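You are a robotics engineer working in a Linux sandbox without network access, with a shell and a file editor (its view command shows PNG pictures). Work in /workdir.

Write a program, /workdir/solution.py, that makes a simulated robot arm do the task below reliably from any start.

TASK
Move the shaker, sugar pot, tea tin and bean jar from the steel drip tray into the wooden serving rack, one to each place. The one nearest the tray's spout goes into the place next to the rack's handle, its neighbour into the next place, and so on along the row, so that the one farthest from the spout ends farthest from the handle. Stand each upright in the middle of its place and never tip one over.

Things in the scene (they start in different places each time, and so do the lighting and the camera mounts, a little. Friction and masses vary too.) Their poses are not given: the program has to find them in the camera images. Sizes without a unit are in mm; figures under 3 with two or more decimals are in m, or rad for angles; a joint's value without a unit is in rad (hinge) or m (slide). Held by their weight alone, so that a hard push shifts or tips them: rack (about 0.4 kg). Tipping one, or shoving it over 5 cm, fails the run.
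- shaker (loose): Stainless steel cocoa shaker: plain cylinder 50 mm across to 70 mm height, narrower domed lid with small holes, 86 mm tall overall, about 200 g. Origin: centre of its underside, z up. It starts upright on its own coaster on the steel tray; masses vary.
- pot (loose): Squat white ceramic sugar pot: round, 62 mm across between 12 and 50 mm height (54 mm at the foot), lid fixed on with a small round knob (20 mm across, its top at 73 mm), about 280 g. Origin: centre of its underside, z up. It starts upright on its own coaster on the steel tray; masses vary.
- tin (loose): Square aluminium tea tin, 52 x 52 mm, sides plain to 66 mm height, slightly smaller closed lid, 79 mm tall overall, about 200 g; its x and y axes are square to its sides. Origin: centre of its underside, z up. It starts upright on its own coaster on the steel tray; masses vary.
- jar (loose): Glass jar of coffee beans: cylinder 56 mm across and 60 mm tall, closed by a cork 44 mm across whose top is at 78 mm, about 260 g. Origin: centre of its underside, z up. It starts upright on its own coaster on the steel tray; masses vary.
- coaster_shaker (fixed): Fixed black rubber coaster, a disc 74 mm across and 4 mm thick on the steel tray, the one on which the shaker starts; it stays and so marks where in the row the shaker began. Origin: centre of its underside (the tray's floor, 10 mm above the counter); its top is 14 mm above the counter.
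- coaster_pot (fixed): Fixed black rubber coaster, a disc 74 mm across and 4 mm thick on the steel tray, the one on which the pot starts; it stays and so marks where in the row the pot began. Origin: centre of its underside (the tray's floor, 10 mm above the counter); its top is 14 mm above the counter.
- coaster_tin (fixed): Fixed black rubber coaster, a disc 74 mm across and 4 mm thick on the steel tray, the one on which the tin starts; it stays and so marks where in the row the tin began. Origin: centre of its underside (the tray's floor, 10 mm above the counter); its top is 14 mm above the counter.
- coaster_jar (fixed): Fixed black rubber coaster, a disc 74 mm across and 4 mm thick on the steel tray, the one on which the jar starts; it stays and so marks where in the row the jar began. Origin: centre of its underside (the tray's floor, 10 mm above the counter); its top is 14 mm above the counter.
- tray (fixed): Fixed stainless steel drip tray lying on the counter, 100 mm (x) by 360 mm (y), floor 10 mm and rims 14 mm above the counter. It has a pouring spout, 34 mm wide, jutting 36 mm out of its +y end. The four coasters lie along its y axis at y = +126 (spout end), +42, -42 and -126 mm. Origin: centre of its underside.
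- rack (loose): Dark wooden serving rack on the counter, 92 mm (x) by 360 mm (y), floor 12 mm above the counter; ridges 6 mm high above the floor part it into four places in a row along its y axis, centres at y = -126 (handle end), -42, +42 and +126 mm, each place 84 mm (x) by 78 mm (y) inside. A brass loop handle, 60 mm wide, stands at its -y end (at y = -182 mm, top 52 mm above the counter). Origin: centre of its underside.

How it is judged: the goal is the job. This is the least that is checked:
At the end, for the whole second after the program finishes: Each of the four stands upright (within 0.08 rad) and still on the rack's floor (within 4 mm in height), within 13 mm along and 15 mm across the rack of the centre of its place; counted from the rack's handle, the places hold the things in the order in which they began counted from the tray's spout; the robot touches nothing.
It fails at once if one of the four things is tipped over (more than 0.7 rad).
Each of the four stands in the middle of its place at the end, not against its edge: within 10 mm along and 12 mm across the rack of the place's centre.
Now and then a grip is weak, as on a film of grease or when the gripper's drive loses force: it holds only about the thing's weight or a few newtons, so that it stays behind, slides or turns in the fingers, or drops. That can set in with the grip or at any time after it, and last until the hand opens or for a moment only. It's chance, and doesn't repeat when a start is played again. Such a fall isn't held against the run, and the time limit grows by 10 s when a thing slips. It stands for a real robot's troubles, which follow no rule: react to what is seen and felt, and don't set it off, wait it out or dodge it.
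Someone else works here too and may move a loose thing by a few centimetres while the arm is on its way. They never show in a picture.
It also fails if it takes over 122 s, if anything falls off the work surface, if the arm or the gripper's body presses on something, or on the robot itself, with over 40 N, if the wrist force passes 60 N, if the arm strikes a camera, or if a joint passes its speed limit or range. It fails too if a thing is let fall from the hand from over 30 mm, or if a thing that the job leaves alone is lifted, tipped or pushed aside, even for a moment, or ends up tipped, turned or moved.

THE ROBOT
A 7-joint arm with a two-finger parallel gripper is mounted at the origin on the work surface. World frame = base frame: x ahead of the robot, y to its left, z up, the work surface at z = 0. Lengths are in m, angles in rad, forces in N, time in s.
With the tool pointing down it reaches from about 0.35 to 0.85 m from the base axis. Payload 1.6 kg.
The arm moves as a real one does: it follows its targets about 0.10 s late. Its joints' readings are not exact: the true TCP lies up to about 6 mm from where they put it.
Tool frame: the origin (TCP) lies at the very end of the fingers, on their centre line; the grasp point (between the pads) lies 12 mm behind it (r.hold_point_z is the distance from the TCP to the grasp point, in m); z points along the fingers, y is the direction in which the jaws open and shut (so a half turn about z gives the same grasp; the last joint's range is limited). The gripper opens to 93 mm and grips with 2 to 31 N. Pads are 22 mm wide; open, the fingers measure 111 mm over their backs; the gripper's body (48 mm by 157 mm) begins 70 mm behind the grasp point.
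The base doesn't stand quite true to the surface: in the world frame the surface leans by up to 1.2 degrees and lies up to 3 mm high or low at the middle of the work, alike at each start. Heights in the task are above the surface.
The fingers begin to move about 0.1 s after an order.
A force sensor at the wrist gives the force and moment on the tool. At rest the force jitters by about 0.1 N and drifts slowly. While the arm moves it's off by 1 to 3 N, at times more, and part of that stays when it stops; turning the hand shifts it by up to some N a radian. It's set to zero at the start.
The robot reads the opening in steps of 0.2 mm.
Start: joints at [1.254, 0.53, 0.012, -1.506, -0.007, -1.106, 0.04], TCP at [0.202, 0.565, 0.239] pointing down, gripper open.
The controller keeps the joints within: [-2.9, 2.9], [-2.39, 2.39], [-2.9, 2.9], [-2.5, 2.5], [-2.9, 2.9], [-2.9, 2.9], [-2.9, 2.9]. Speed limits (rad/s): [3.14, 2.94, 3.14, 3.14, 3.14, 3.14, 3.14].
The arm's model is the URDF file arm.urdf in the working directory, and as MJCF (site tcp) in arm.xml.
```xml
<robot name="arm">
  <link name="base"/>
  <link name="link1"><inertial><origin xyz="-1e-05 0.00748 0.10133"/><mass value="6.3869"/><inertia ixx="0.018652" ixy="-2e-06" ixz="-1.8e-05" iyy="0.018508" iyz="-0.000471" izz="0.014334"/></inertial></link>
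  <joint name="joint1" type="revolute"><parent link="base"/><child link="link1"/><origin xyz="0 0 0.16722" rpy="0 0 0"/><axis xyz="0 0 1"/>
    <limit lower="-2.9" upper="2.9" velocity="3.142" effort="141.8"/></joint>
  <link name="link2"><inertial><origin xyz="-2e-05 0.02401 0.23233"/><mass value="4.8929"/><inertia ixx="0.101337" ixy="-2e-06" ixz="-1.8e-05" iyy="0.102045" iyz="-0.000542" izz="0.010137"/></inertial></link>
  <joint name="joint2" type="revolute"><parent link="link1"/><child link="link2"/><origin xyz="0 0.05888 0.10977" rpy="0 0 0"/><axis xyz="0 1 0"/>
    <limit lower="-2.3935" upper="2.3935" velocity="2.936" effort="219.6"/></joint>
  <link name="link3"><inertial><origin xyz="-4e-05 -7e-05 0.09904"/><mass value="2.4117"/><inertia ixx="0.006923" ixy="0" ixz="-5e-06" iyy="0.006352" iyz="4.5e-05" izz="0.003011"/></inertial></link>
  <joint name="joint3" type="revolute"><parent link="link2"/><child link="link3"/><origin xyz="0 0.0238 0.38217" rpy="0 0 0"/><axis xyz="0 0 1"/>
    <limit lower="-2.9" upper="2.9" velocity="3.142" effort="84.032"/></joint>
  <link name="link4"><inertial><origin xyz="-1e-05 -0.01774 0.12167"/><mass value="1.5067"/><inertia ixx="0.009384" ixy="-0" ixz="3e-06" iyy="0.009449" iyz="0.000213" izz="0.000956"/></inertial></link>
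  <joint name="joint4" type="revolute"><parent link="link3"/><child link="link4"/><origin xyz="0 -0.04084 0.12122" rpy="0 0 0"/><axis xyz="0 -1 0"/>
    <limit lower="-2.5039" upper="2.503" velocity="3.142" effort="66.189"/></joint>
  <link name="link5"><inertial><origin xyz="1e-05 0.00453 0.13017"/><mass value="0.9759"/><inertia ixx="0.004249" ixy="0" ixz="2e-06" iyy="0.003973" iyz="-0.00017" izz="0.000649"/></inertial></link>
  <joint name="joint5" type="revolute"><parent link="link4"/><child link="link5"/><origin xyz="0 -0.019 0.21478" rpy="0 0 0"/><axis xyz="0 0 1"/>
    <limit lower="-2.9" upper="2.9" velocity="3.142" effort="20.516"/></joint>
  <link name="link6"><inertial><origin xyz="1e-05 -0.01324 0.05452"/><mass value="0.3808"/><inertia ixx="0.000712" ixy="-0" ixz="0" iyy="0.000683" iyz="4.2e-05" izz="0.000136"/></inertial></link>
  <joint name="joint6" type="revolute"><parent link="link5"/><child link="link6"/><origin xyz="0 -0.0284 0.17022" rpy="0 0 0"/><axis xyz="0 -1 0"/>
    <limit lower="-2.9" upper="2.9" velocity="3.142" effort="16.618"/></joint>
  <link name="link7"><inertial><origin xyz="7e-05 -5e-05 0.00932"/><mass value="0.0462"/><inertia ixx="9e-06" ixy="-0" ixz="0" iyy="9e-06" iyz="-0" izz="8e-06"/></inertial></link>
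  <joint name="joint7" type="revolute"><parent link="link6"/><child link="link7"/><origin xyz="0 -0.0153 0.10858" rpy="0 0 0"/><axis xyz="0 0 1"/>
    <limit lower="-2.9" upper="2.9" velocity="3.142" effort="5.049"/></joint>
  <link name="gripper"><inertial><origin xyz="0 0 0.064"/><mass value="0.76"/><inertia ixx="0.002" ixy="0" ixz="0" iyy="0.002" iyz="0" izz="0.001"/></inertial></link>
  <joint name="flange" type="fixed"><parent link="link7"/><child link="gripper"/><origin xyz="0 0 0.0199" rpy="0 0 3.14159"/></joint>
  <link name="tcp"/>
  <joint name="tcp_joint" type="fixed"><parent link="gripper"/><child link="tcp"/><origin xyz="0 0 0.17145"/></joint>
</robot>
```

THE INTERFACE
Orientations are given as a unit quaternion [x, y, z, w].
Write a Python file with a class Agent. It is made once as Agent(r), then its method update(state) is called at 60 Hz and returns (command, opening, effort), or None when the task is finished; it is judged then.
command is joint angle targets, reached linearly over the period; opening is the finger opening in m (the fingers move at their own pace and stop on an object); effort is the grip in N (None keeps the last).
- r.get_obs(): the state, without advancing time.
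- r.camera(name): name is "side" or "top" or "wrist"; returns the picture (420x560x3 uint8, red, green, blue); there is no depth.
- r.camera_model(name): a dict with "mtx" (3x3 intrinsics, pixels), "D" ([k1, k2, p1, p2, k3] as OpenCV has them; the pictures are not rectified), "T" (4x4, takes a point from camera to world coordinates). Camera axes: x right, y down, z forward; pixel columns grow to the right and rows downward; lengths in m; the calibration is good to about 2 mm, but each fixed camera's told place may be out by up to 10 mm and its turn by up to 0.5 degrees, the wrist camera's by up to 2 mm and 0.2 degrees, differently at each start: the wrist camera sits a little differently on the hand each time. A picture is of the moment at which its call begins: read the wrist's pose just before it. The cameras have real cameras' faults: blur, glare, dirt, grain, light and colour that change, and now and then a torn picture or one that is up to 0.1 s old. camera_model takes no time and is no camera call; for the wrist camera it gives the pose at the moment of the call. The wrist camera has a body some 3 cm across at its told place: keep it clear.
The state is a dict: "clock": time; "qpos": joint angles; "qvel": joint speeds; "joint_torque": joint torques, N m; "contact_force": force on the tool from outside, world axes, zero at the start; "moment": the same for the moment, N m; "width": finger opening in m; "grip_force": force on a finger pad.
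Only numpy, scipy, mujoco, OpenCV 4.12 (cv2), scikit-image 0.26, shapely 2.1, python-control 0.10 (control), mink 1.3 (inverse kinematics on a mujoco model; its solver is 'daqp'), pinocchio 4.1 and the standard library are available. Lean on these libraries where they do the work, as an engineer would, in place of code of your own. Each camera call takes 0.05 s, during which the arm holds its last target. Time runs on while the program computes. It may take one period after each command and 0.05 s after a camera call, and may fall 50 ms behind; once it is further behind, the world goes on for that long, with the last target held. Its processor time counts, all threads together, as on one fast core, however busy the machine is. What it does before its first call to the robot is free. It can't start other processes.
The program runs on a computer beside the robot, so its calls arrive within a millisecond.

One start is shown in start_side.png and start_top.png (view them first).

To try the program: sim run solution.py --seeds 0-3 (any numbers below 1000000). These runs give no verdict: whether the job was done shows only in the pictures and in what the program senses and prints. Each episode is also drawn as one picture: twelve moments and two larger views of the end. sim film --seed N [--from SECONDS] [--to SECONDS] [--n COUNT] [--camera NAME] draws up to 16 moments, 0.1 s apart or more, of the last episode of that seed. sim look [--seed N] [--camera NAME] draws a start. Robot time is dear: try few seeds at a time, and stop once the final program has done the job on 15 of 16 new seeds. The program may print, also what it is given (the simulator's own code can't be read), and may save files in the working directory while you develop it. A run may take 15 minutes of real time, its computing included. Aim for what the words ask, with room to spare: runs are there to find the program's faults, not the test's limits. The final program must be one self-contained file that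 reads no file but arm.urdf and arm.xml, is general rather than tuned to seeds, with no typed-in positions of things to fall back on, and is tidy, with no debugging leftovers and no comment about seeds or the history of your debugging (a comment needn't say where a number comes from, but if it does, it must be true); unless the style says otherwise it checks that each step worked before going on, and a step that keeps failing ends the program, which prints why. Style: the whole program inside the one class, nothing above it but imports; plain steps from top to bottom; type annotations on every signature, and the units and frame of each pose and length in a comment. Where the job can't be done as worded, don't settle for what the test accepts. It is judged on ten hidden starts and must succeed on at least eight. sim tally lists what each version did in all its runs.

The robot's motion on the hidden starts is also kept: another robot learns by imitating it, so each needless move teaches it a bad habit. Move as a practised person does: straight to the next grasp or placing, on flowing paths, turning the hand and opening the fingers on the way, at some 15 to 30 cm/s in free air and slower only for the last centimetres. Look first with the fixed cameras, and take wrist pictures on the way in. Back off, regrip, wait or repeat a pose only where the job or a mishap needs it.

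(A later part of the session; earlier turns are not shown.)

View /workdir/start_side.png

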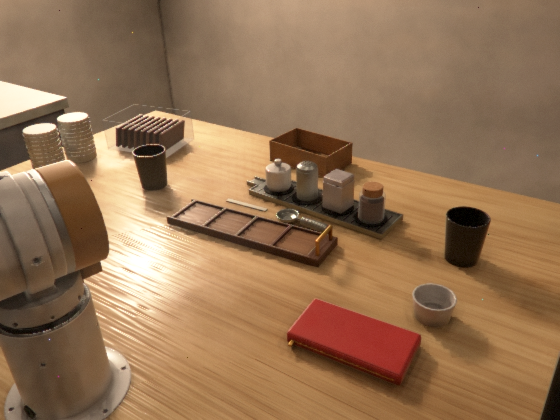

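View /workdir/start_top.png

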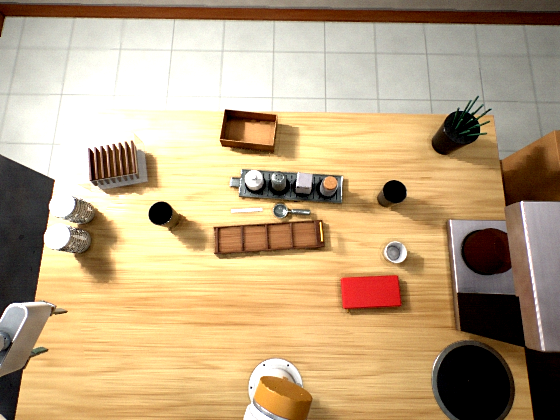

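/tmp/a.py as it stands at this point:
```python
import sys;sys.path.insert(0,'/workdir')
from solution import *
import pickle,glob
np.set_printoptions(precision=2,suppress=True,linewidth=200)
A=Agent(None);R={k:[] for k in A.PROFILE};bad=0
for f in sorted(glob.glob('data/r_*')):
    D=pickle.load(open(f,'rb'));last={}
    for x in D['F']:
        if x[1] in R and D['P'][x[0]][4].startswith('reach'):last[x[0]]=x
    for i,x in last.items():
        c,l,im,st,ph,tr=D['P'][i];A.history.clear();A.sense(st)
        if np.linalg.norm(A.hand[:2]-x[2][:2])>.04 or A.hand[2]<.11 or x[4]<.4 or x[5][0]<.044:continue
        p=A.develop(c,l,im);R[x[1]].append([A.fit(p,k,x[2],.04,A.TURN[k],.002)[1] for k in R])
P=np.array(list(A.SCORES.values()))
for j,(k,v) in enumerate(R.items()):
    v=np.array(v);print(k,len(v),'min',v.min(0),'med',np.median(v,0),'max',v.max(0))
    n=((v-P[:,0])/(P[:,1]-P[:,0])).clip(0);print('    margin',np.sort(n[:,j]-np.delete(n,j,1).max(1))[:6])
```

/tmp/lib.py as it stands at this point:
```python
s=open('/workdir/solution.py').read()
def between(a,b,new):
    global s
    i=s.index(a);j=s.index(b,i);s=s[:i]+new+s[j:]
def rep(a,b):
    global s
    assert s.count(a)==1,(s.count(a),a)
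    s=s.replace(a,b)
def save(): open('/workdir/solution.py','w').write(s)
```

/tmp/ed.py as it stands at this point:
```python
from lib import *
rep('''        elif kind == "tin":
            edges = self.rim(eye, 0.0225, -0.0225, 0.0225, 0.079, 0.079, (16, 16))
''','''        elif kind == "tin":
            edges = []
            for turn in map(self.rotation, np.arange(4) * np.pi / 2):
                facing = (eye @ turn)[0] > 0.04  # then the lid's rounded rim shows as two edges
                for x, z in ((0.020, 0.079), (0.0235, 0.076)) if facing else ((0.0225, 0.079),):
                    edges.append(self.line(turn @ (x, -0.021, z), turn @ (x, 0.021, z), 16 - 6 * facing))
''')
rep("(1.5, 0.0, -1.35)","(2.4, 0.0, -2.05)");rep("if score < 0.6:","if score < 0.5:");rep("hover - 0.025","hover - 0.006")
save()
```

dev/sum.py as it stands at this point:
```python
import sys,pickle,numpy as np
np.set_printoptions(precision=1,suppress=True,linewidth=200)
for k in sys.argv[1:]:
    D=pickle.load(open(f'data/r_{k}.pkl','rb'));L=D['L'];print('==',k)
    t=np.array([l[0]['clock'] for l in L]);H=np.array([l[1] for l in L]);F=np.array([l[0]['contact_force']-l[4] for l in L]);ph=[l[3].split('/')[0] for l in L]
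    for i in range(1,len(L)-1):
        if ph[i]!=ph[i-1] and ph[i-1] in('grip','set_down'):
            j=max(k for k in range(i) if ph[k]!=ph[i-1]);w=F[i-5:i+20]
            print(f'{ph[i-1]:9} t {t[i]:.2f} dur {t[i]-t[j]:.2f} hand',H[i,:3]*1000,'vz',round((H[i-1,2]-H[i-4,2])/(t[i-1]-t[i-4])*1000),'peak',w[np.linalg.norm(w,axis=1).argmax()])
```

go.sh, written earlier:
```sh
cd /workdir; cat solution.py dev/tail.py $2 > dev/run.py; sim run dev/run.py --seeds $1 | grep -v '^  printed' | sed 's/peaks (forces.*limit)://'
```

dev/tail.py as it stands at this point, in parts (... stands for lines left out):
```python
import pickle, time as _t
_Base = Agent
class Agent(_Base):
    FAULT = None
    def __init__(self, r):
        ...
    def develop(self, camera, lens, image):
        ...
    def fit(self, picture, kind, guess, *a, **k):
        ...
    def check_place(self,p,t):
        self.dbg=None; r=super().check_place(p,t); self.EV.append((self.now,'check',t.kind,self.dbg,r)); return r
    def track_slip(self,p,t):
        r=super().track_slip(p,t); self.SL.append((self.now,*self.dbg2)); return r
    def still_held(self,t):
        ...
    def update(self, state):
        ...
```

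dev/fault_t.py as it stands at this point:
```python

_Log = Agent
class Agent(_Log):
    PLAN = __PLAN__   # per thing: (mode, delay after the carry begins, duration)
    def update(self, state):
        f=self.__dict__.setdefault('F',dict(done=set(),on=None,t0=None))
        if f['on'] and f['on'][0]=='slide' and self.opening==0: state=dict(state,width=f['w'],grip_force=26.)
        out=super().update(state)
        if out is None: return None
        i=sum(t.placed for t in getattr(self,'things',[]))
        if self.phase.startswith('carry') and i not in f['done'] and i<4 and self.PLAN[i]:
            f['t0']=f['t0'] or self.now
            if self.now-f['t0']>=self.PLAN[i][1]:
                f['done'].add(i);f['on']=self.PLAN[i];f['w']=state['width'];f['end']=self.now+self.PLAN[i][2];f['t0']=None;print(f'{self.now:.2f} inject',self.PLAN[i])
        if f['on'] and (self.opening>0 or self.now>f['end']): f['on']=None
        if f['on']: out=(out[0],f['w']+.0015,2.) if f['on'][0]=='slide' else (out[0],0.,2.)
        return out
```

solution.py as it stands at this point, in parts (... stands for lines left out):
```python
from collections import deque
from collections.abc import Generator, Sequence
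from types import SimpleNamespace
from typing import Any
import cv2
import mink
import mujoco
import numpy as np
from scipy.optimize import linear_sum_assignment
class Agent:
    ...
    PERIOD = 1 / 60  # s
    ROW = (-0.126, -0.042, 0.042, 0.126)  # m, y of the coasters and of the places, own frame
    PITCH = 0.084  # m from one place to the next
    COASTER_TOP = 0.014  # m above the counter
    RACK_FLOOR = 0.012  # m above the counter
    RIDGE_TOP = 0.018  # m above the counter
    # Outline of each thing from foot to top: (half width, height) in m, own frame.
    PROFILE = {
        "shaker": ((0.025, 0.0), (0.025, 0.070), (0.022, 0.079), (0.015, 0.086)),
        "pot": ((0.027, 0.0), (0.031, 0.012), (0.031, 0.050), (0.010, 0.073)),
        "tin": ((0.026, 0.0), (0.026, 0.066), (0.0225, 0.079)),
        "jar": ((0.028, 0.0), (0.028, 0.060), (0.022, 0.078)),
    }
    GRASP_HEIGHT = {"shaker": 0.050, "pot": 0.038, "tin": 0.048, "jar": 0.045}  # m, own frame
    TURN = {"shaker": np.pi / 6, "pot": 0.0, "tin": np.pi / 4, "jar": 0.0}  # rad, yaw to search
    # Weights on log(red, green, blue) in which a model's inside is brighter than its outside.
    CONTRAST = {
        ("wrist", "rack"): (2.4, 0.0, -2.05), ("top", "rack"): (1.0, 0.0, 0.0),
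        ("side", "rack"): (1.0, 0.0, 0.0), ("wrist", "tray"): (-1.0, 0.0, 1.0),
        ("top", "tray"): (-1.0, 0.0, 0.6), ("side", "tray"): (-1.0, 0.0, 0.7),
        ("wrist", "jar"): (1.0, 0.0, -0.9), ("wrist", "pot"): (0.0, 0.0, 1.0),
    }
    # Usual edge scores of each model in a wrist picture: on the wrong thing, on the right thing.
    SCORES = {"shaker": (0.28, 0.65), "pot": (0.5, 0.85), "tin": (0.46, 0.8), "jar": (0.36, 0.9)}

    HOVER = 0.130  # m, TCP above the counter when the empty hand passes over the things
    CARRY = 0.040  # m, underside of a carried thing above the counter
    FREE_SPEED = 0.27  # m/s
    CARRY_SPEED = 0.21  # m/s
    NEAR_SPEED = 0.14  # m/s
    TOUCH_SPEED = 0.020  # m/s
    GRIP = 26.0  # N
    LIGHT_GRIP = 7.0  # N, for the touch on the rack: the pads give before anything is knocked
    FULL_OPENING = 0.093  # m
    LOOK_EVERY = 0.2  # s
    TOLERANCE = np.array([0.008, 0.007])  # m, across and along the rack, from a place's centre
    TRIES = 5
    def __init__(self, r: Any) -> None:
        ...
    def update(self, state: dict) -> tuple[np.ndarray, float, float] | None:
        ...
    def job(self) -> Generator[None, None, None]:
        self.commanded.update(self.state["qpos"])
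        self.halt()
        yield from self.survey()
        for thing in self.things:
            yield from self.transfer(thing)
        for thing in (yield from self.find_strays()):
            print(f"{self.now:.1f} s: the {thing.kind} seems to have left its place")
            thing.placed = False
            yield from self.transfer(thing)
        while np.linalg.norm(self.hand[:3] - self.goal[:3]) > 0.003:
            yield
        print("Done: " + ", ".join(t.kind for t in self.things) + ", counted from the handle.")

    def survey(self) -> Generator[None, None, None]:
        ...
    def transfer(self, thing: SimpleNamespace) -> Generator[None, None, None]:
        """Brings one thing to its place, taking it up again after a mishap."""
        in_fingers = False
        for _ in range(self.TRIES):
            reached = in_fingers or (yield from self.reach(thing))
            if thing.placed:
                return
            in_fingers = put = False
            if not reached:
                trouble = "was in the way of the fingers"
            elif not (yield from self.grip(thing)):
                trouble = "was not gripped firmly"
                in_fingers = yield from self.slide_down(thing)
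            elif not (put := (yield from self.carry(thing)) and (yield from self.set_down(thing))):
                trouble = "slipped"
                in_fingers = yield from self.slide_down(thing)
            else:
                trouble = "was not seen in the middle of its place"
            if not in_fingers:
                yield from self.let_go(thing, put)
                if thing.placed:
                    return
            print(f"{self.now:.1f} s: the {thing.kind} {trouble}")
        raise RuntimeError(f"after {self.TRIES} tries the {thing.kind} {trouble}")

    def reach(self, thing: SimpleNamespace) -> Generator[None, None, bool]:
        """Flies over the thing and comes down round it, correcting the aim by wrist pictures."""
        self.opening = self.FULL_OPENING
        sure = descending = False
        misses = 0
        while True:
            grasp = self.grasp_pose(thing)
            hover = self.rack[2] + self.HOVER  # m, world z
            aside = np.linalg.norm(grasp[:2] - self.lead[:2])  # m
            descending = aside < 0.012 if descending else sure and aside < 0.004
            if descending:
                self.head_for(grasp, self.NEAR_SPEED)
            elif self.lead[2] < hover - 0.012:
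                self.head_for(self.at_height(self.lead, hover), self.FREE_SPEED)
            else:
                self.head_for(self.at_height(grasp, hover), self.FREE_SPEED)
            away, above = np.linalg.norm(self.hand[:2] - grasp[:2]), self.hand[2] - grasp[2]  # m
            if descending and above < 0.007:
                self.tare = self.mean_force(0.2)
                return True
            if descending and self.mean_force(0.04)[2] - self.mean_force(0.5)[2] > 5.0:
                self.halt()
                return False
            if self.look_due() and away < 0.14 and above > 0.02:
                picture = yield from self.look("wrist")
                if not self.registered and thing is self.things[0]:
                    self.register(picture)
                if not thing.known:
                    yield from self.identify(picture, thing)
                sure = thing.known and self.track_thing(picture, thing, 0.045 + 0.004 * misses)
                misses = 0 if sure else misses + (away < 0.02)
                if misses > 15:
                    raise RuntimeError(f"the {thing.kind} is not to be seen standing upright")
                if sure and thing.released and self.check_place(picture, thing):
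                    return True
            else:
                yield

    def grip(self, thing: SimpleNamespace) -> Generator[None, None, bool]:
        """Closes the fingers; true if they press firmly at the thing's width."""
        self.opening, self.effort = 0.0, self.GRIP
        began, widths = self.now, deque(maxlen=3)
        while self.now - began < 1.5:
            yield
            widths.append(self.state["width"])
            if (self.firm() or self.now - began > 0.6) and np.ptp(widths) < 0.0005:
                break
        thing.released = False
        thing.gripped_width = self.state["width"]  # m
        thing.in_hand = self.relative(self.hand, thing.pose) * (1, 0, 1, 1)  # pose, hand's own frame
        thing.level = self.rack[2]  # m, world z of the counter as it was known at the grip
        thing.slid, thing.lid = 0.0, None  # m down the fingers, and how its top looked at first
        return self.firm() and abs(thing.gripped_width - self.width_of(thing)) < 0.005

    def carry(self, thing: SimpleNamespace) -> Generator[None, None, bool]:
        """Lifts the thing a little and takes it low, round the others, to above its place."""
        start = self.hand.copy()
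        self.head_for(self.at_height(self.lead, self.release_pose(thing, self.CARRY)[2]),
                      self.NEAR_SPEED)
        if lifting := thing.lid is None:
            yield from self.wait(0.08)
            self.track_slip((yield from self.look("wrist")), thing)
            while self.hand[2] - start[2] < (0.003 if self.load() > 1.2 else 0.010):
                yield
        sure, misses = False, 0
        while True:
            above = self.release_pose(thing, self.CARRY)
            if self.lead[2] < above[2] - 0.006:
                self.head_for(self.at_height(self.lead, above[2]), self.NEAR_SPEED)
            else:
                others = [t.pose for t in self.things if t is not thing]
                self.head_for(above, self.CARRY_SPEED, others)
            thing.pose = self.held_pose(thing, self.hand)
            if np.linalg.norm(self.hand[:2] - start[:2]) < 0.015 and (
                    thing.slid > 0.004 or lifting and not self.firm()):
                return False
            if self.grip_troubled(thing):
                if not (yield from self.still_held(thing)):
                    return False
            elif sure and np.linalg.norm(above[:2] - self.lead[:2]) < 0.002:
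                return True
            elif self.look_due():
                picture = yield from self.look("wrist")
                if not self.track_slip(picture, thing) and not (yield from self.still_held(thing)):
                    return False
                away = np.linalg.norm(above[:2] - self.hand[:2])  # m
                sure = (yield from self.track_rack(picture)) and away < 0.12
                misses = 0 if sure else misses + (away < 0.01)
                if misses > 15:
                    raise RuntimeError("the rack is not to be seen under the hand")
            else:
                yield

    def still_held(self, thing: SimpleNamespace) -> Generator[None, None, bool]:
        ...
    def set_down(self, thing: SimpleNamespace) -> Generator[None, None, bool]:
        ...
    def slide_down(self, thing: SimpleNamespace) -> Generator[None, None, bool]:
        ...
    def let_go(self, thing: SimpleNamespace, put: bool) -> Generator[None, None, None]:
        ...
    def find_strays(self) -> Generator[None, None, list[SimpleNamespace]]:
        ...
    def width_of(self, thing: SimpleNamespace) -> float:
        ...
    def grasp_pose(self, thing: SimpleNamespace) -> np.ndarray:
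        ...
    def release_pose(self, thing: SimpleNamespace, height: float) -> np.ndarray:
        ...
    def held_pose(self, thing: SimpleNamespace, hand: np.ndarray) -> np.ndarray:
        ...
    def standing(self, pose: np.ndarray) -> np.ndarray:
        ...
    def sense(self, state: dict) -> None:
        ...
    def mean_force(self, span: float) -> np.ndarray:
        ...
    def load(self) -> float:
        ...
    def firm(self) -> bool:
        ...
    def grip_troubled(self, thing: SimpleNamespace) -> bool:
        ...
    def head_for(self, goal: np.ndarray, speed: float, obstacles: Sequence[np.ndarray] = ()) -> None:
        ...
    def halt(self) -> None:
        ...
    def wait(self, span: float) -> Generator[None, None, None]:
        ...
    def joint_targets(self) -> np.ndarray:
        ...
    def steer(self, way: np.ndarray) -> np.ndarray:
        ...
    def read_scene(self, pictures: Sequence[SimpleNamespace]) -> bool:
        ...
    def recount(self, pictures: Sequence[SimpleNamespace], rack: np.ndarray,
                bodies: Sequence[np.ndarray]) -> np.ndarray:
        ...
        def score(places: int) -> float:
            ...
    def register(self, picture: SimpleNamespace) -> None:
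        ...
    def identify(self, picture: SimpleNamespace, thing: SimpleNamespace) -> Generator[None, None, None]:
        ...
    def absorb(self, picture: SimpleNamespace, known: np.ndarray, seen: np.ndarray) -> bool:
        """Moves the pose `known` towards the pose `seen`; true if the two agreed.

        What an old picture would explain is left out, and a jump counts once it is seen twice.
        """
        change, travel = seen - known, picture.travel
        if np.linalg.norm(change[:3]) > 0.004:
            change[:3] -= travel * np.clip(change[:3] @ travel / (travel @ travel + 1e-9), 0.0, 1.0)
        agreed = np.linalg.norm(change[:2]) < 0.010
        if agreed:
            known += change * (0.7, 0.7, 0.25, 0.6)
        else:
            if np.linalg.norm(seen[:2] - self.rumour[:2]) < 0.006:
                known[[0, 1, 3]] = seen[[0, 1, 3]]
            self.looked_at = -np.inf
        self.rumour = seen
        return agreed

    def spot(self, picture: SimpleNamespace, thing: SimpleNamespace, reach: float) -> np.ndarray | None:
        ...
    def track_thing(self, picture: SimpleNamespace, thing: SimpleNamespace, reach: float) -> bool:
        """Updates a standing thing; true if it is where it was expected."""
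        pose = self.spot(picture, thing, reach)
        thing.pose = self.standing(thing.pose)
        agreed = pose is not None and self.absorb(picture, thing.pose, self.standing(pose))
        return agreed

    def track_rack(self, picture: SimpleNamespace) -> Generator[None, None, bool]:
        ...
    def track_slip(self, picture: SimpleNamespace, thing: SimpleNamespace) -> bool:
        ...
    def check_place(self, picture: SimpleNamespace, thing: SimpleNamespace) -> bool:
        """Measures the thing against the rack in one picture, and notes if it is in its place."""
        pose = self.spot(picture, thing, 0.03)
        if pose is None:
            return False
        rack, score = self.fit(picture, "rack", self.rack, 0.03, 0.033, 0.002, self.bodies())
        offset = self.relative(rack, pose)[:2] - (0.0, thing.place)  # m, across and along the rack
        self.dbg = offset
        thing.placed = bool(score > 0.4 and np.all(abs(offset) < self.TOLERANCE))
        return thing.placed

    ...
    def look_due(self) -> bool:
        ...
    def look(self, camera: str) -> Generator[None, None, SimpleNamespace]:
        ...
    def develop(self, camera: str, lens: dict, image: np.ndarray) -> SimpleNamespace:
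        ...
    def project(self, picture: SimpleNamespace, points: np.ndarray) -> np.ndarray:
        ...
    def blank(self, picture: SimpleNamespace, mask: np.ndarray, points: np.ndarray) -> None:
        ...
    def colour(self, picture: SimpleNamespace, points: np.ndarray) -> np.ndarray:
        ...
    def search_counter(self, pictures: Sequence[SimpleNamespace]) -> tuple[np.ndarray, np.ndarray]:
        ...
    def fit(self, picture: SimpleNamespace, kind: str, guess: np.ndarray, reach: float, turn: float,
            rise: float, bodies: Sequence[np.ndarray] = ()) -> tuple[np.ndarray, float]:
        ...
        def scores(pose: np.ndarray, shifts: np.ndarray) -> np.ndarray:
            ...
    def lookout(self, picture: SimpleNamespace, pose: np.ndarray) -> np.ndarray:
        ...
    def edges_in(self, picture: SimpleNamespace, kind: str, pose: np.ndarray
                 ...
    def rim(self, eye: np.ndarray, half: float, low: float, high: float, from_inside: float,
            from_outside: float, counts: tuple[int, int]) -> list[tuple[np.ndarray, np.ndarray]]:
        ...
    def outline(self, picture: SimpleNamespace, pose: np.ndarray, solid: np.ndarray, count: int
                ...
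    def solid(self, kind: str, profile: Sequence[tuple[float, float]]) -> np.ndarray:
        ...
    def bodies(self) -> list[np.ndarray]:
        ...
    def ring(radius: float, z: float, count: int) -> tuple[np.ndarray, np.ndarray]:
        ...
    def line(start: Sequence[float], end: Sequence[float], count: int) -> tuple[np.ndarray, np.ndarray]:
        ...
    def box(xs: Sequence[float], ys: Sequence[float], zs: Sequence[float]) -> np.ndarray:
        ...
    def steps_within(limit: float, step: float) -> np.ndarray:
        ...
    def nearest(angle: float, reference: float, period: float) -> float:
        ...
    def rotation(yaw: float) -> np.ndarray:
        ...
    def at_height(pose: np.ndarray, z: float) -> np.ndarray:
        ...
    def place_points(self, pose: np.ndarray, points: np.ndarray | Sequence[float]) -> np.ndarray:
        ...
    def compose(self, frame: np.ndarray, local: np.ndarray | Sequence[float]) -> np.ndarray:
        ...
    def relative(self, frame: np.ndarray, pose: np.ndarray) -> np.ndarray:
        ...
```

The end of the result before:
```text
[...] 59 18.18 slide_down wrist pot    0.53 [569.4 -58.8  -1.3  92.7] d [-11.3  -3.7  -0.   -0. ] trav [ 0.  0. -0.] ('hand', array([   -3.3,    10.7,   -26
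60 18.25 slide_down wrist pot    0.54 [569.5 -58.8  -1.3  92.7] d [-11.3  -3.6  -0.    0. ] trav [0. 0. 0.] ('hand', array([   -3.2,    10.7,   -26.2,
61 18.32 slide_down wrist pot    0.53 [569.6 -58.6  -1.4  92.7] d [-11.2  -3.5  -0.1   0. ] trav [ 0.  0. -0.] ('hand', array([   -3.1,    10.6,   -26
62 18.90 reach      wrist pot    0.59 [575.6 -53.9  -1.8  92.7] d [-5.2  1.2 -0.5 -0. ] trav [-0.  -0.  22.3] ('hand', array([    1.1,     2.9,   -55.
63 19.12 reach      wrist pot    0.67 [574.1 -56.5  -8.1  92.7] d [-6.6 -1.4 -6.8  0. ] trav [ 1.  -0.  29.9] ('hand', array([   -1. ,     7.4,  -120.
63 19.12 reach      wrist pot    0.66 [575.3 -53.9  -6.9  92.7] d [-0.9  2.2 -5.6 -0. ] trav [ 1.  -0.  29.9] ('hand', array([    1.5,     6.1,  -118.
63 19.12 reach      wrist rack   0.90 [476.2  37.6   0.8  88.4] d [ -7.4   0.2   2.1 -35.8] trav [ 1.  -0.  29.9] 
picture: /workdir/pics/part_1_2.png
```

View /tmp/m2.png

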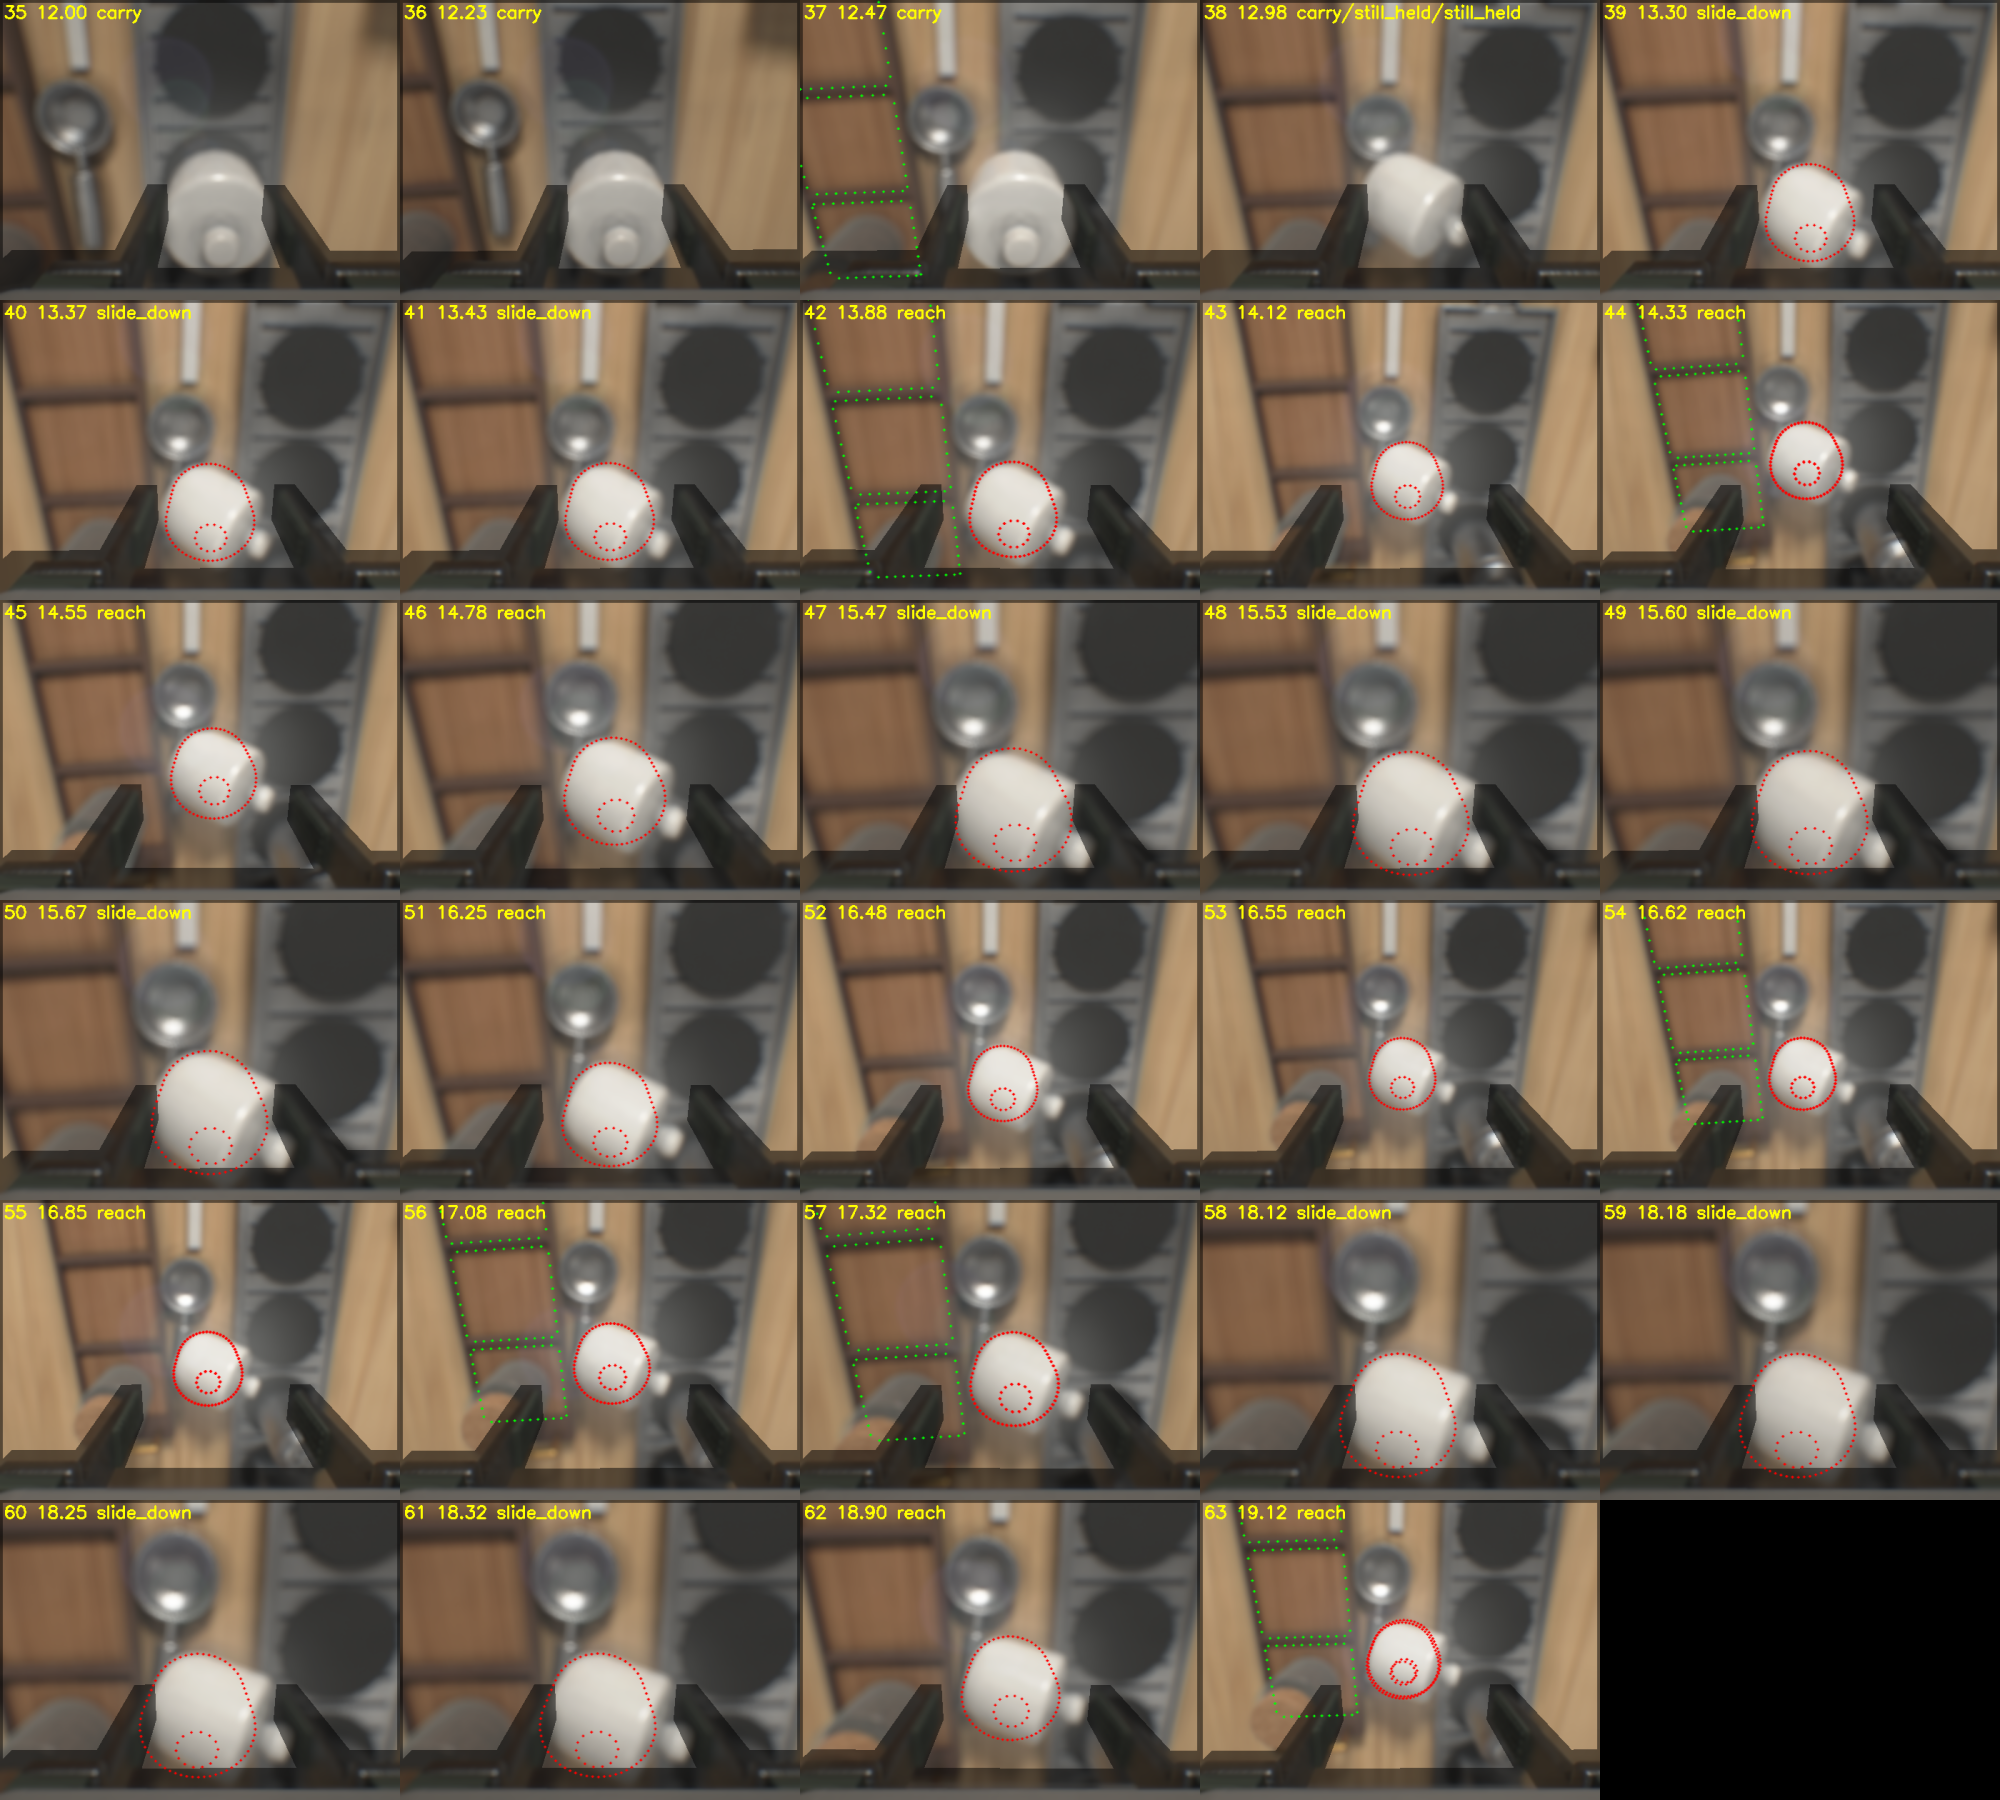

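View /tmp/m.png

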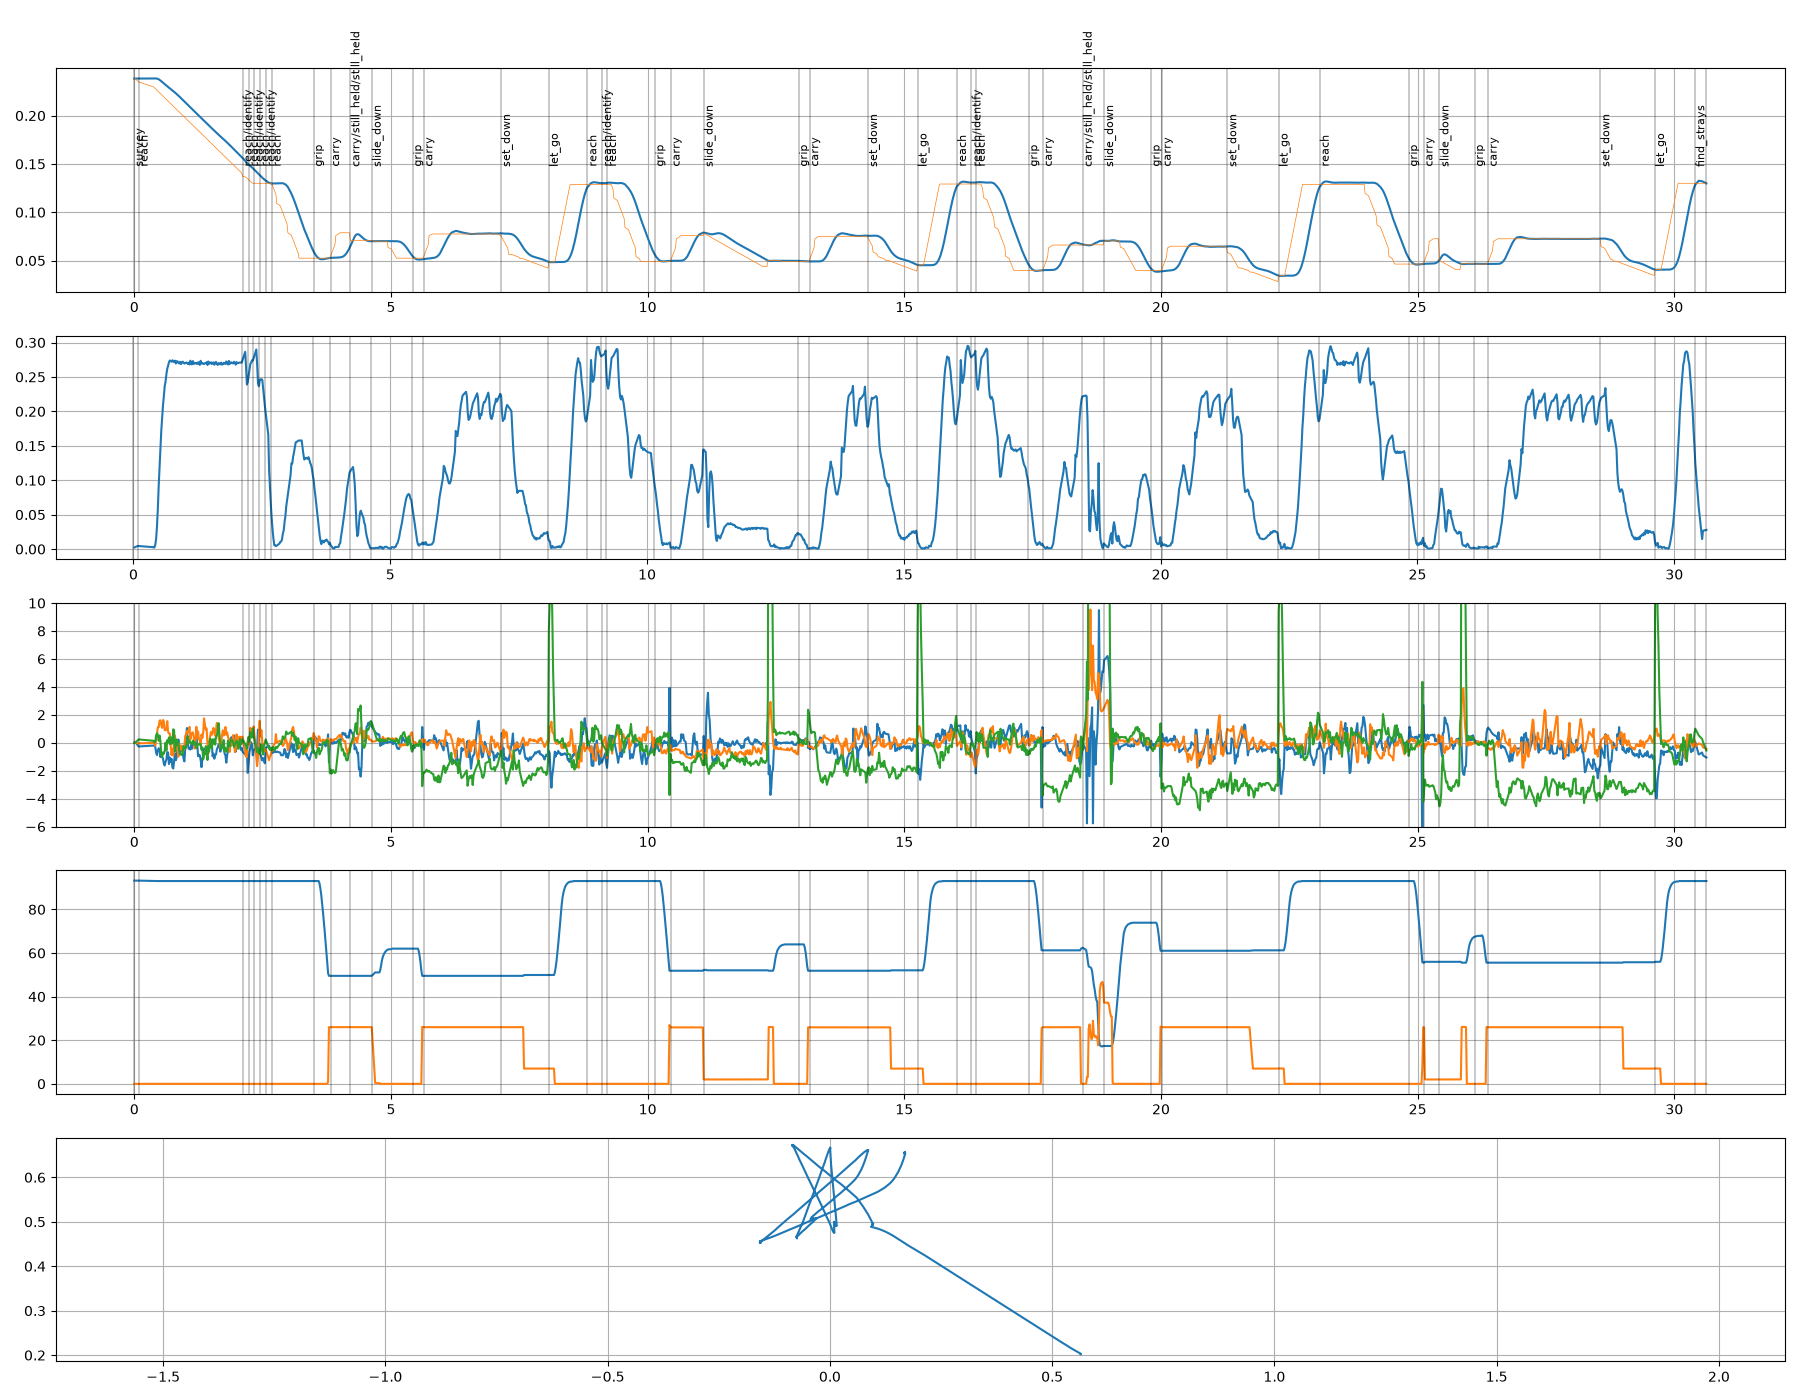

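```bash
cd /workdir; cat > /tmp/a.py <<'E'
import pickle,glob,numpy as np
for f in sorted(glob.glob('data/r_*')):
    D=pickle.load(open(f,'rb'));L=D['L']
    t=np.array([l[0]['clock'] for l in L]);H=np.array([l[1] for l in L]);v=np.r_[1,np.linalg.norm(np.diff(H[:,:3],axis=0),axis=1)/np.diff(t)]
    ph=np.array([l[3].split('/')[0] for l in L]);s=(v<.04)&(ph=='reach')&(H[:,2]>.1)&(t>1)
    print(f,np.round(t[s][::4],1),[(round(x[0],1),x[1].round(3).item()) for x in D['SL'] if x[1]>0][:6],'cpu',np.round(np.sort([l[5] for l in L])[-4:],2))
E
python /tmp/a.py; python dev/show.py 54370 2 3.2 | cut -c1-120
```

```text
data/r_12246.pkl [2.9 3.  3.1] [] cpu [0.05 0.05 0.06 0.26]
data/r_1651.pkl [2.5 2.6 2.7] [] cpu [0.05 0.05 0.06 0.32]
data/r_28648.pkl [] [] cpu [0.06 0.06 0.06 0.3 ]
data/r_31580.pkl [3.1] [] cpu [0.06 0.06 0.06 0.38]
data/r_33635.pkl [2.9 3. ] [] cpu [0.05 0.05 0.05 0.2 ]
data/r_54229.pkl [] [] cpu [0.05 0.05 0.05 0.25]
data/r_54370.pkl [2.7 2.8 2.9] [(4.3, 0.013), (4.7, 0.017), (18.5, 0.013), (18.9, 0.019)] cpu [0.06 0.06 0.06 0.31]
data/r_59146.pkl [17.6 17.7] [] cpu [0.05 0.05 0.05 0.32]
data/r_61360.pkl [12.8 12.8 13. ] [] cpu [0.06 0.06 0.06 0.35]
data/r_61699.pkl [] [] cpu [0.05 0.05 0.05 0.24]
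data/r_73695.pkl [12.3 12.4 12.5] [] cpu [0.06 0.06 0.07 0.29]
data/r_79372.pkl [] [] cpu [0.06 0.06 0.06 0.38]
data/r_80353.pkl [18.3 18.3] [] cpu [0.05 0.06 0.06 0.38]
data/r_83654.pkl [] [] cpu [0.05 0.05 0.05 0.21]
data/r_87618.pkl [ 3.2  6.8 16.7 19.3] [(5.7, 0.02)] cpu [0.06 0.06 0.06 0.31]
data/r_94869.pkl [] [(9.1, 0.003), (9.3, 0.003), (9.6, 0.003), (9.8, 0.003), (10.0, 0.003), (10.2, 0.003)] cpu [0.05 0.05 0.05 0.2 ]
2 2.11 reach      wrist tray   0.84 [ 471.   -32.4   -0.2 -146.3] d [-8.  -5.  -0.2  5.1] trav [ 16.2 -26.4  -6.3] 
2 2.11 reach      wrist shaker 0.15 [ 494.1  128.3   14.  -539.7] d [   4.7   36.    -0.  -393.4] trav [ 16.2 -26.4  -6.
2 2.11 reach      wrist pot    0.39 [ 499.8   96.6   14.  -146.3] d [10.5  4.4  0.   0. ] trav [ 16.2 -26.4  -6.3] ('han
2 2.11 reach      wrist tin    0.35 [ 484.4  131.9   14.2 -790.9] d [  -4.9   39.6    0.2 -644.6] trav [ 16.2 -26.4  -6.
2 2.11 reach      wrist jar    0.42 [ 488.4  125.6   14.1 -146.3] d [-0.9 33.3  0.1 -0. ] trav [ 16.2 -26.4  -6.3] ('han
3 2.33 reach      wrist tray   0.84 [ 470.   -31.8    2.7 -146.2] d [-1.   0.6  2.9  0. ] trav [ 16.2 -25.4  -5.8] 
3 2.33 reach      wrist shaker 0.39 [494.2  97.4  14.6 -96.1] d [ 5.9  4.6  0.6 50.1] trav [ 16.2 -25.4  -5.8] ('hand', 
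3 2.33 reach      wrist pot    0.48 [ 501.3   80.7   14.2 -146.2] d [ 12.9 -12.2   0.2  -0. ] trav [ 16.2 -25.4  -5.8] (
3 2.33 reach      wrist tin    0.32 [500.5  97.5  14.   41.7] d [ 12.1   4.6  -0.  187.9] trav [ 16.2 -25.4  -5.8] ('han
3 2.33 reach      wrist jar    0.31 [ 488.5  121.5   14.  -146.2] d [ 0.1 28.6 -0.   0. ] trav [ 16.2 -25.4  -5.8] ('han
4 2.56 reach      wrist shaker 0.71 [494.3  96.3  14.  -82. ] d [ 6.   3.4  0.  64.3] trav [ 10.7 -24.6  -5.7] ('hand', 
4 2.56 reach      wrist pot    0.39 [ 496.7   85.9   13.2 -146.2] d [ 8.3 -7.  -0.8  0. ] trav [ 10.7 -24.6  -5.7] ('han
4 2.56 reach      wrist tin    0.53 [476.9  60.   14.3  30. ] d [-11.5 -32.9   0.3 176.2] trav [ 10.7 -24.6  -5.7] ('han
4 2.56 reach      wrist jar    0.27 [ 492.2  113.2   13.6 -146.2] d [ 3.8 20.3 -0.4 -0. ] trav [ 10.7 -24.6  -5.7] ('han
4 2.56 reach      wrist shaker 0.70 [494.3  96.3  14.  -80.4] d [ 5.9  3.4  0.  65.9] trav [ 10.7 -24.6  -5.7] ('hand', 
5 2.77 reach      wrist shaker 0.78 [494.2  95.9  14.1 -70.1] d [ 1.7  0.6  0.1 36.6] trav [ 0.9 -2.4  0. ] ('hand', arr
6 2.99 reach      wrist shaker 0.78 [494.3  95.6  13.9 -80.3] d [ 0.6 -0.1 -0.1  4.5] trav [ 1.9  1.5 -4. ] ('hand', arr
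```

```bash
cd /workdir; cat > /tmp/ed.py <<'E'
from lib import *
import lib,re
rep("CARRY = 0.040","CARRY = 0.036")
rep('{"shaker": 0.050, "pot": 0.038, "tin": 0.048, "jar": 0.045}','{"shaker": 0.047, "pot": 0.036, "tin": 0.045, "jar": 0.042}')
rep("self.opening, self.effort = 0.0, self.GRIP\n","self.opening, self.effort = self.width_of(thing) - 0.012, self.GRIP\n")
rep('''        return self.firm() and abs(thing.gripped_width - self.width_of(thing)) < 0.005
''','''        if abs(thing.gripped_width - self.width_of(thing)) > 0.004:  # it may be another kind
            thing.known, thing.likeness = False, dict.fromkeys(self.PROFILE, 0.0)
        return thing.known and self.firm()
''')
rep('''                trouble = "was not gripped firmly"
                in_fingers = yield from self.slide_down(thing)''','''                trouble = "was not gripped firmly"
                in_fingers = thing.known and (yield from self.slide_down(thing))''')
rep("thing.slid > 0.004","thing.slid > 0.005")
rep('''                self.head_for(self.at_height(grasp, hover), self.FREE_SPEED)
            away''','''                speed = self.FREE_SPEED if sure or aside > 0.05 else self.NEAR_SPEED  # m/s
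                self.head_for(self.at_height(grasp, hover), speed)
            away''')
rep("agreed = np.linalg.norm(change[:2]) < 0.010","agreed = np.linalg.norm(change[:2]) < 0.012")
rep('''        agreed = pose is not None and self.absorb(picture, thing.pose, self.standing(pose))
        return agreed''','''        return pose is not None and self.absorb(picture, thing.pose, self.standing(pose))''')
rep('''        offset = self.relative(rack, pose)[:2] - (0.0, thing.place)  # m, across and along the rack
        self.dbg = offset
        thing.placed = bool(score > 0.4 and np.all(abs(offset) < self.TOLERANCE))''','''        thing.offset = self.relative(rack, pose)[:2] - (0.0, thing.place)  # m, rack's own frame
        thing.placed = bool(score > 0.4 and np.all(abs(thing.offset) < self.TOLERANCE))''')
rep('''        print("Done: " + ", ".join(t.kind for t in self.things) + ", counted from the handle.")''','''        print("Done. From the handle on, with mm off centre across/along the rack: " + ", ".join(
            f"{t.kind} {1000 * t.offset[0]:+.0f}/{1000 * t.offset[1]:+.0f}" for t in self.things))''')
lib.s=re.sub(r" *self\.dbg.*\n","",lib.s)
save()
t=open('/workdir/dev/tail.py').read()
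t=t.replace("self.dbg=None; r=super().check_place(p,t); self.EV.append((self.now,'check',t.kind,self.dbg,r))","t.offset=None; r=super().check_place(p,t); self.EV.append((self.now,'check',t.kind,t.offset,r))").replace("r=super().track_slip(p,t);","r=super().track_slip(p,t); self.dbg2=(t.slid,1);")
open('/workdir/dev/tail.py','w').write(t)
E
python /tmp/ed.py; sed -i 's/self.opening==0/self.opening<f["w"]/; s/self.opening>0 or/self.opening>f["w"] or/' dev/fault_t.py
t(){ sed "s/__PLAN__/$2/" dev/fault_t.py > dev/fault.py; sh dev/go.sh $1 dev/fault.py | grep -v drawn; }
t 2 "[('slide',1.0,9),('slide',0.75,.05),('slide',0.5,9),('slide',1.3,9)]"
t 25 "[('slide',0.75,9),('slide',0.95,9),('slide',0.9,.07),('slide',1.9,9)]"
sh dev/go.sh 29,30,31 | grep -v drawn; python /tmp/a.py | grep -E "1651|73695|28648"; python dev/sum.py 1651 73695 28648 | grep -v ^grip
```

```text
seed 2: ran (26.95 s, 0.32 s of it while the program computed)
   {'wrist_N': 9.66, 'joint_speed': 0.25}; upsets: ['rack was moved 19 mm at 3.5 s']
    5.12 inject ('slide', 1.0, 9)
    5.33 HALT load 0.4 F [ 0.28383104  0.73449501 -0.61413834] 0.055575 26.0 (np.float64(0.0), 1)
    6.7 s: the jar slipped
    7.4 s: the jar was not gripped firmly
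    11.4 s: the jar slipped
    11.85 HALT load 2.5 F [ 0.26071522 -0.24082788 -2.76111137] 0.055575 26.000026166439056 (np.float64(0.0), 1)
    17.88 inject ('slide', 0.75, 0.05)
    18.05 HALT load 0.4 F [-0.62099049 -0.41229205  0.65855529] 0.062595 0.0 (np.float64(0.0), 1)
    19.9 s: the pot slipped
    22.0 s: the pot was not gripped firmly
    Stopped at 25.6 s: the pot is not to be seen standing upright
    log 87618 doubt 0 slip [26.  1.] [('jar', [64.1, 81.2]), ('jar', [64.5, 79.6]), ('jar', [64.8, 74.3]), ('jar', [64.9, 81.0]), ('jar', [64.8, 79.7]), ('jar', [1.4, 6.5]), ('pot', [89.9, -40.5]), ('pot', [89.4, -40.9]), ('pot', [89.3, -41.7])]
1 run
seed 25: ran (23.84 s, 0.29 s of it while the program computed)
   {'wrist_N': 6.6, 'joint_speed': 0.29}
    4.37 inject ('slide', 0.75, 9)
    4.55 HALT load 0.3 F [1.25107659 1.60829064 0.53617686] 0.05187 26.0 (np.float64(0.001), 1)
    5.8 s: the tin slipped
    8.0 s: the tin was not gripped firmly
    9.9 s: the tin was not gripped firmly
    17.42 inject ('slide', 0.95, 9)
    17.60 HALT load 0.2 F [ 1.14669795 -0.15103759  0.37800943] 0.061035 26.0 (np.float64(0.0), 1)
    18.9 s: the pot slipped
    Stopped at 22.5 s: the pot is not to be seen standing upright
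    log 61360 doubt 0 slip [32.  1.] [('tin', [-86.3, 220.5]), ('tin', [-87.1, 221.4]), ('tin', [-87.2, 222.2]), ('tin', [-87.5, 222.2]), ('tin', [-87.3, 220.2]), ('tin', [-82.6, 220.0]), ('tin', [-82.5, 224.3]), ('tin', [-81.5, 222.6]), ('tin', [-82.1, 223.4]), ('tin', [-82.3, 222.6]), ('tin', [-100.1, 224.8]), ('tin', [-100.8, 224.0]), ('tin', [-99.9, 224.7]), ('tin', [-98.5, 224.5]), ('tin', [-99.1, 226.4]), ('tin', [0.7, -1.7])]
1 run
seed 29: ran (25.45 s, 0.27 s of it while the program computed)
   {'wrist_N': 10.49, 'joint_speed': 0.3}
    9.52 HALT load 0.4 F [-0.47459808 -0.33532526 -0.37851151] 0.05187 25.896914899349213 (np.float64(0.0), 1)
    10.7 s: the tin slipped
    Done. From the handle on, with mm off centre across/along the rack: shaker +3/-4, tin +1/+5, jar +0/+2, pot -1/+2
    log 1651 doubt 0 slip [0. 1.] [('shaker', [2.9, -3.8]), ('tin', [0.6, 5.5]), ('jar', [0.1, 2.4]), ('pot', [-0.7, 1.9])]
seed 30: ran (24.12 s, 0.3 s of it while the program computed)
   {'wrist_N': 11.85, 'joint_speed': 0.3}
    Done. From the handle on, with mm off centre across/along the rack: pot -1/+1, tin -3/+4, shaker -0/+3, jar +1/+1
    log 73695 doubt 0 slip [0. 1.] [('pot', [-1.0, 1.3]), ('tin', [-2.6, 3.9]), ('shaker', [-0.1, 3.0]), ('jar', [1.0, 1.2])]
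seed 31: ran (23.8 s, 0.33 s of it while the program computed)
   {'wrist_N': 12.35, 'joint_speed': 0.31}; upsets: ['rack was moved 18 mm at 3.5 s']
    Done. From the handle on, with mm off centre across/along the rack: jar +1/-4, tin +2/+1, pot +1/-1, shaker +3/+2
    log 28648 doubt 0 slip [0. 1.] [('jar', [1.1, -3.7]), ('tin', [1.6, 0.5]), ('pot', [1.2, -0.9]), ('shaker', [3.2, 2.4])]
3 run
data/r_1651.pkl [2.6 2.6] [] cpu [0.05 0.06 0.06 0.32]
data/r_28648.pkl [] [] cpu [0.05 0.06 0.06 0.31]
data/r_73695.pkl [12.2 12.4] [] cpu [0.05 0.06 0.06 0.32]
== 1651
set_down  t 6.43 dur 0.98 hand [ 655.3 -104.8   47.2] vz -23 peak [-1.6  0.9 13.9]
set_down  t 13.08 dur 0.92 hand [658.6 -21.   43. ] vz -25 peak [ 0.7 -0.3  2.9]
set_down  t 17.45 dur 0.75 hand [661.9  65.1  47.7] vz -11 peak [ 0.  -0.3  2.2]
set_down  t 23.07 dur 1.03 hand [666.2 147.4  34. ] vz -24 peak [-2.5  0.9 13.8]
== 73695
set_down  t 5.98 dur 0.85 hand [645.6 -84.7  37.3] vz -21 peak [-0.7 -0.3  8.9]
set_down  t 10.60 dur 0.93 hand [655.3  -2.5  43.6] vz -25 peak [ 1.  -0.1  3.1]
set_down  t 15.75 dur 1.02 hand [667.   80.2  43.4] vz -24 peak [-3.4  1.5 15.2]
set_down  t 21.75 dur 1.05 hand [678.5 163.1  37.3] vz -24 peak [-3.6  1.8 15.4]
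== 28648
set_down  t 6.58 dur 0.65 hand [ 460.8 -163.9   45.3] vz -24 peak [-2.   1.4 13.8]
set_down  t 11.22 dur 0.87 hand [471.1 -80.7  48.7] vz -11 peak [-1.1  1.2 13.5]
set_down  t 15.76 dur 0.92 hand [480.    3.7  40.9] vz -15 peak [-0.  -0.1  2.1]
set_down  t 21.41 dur 0.88 hand [489.7  86.9  51.3] vz -16 peak [-1.8  1.5 15.8]
```

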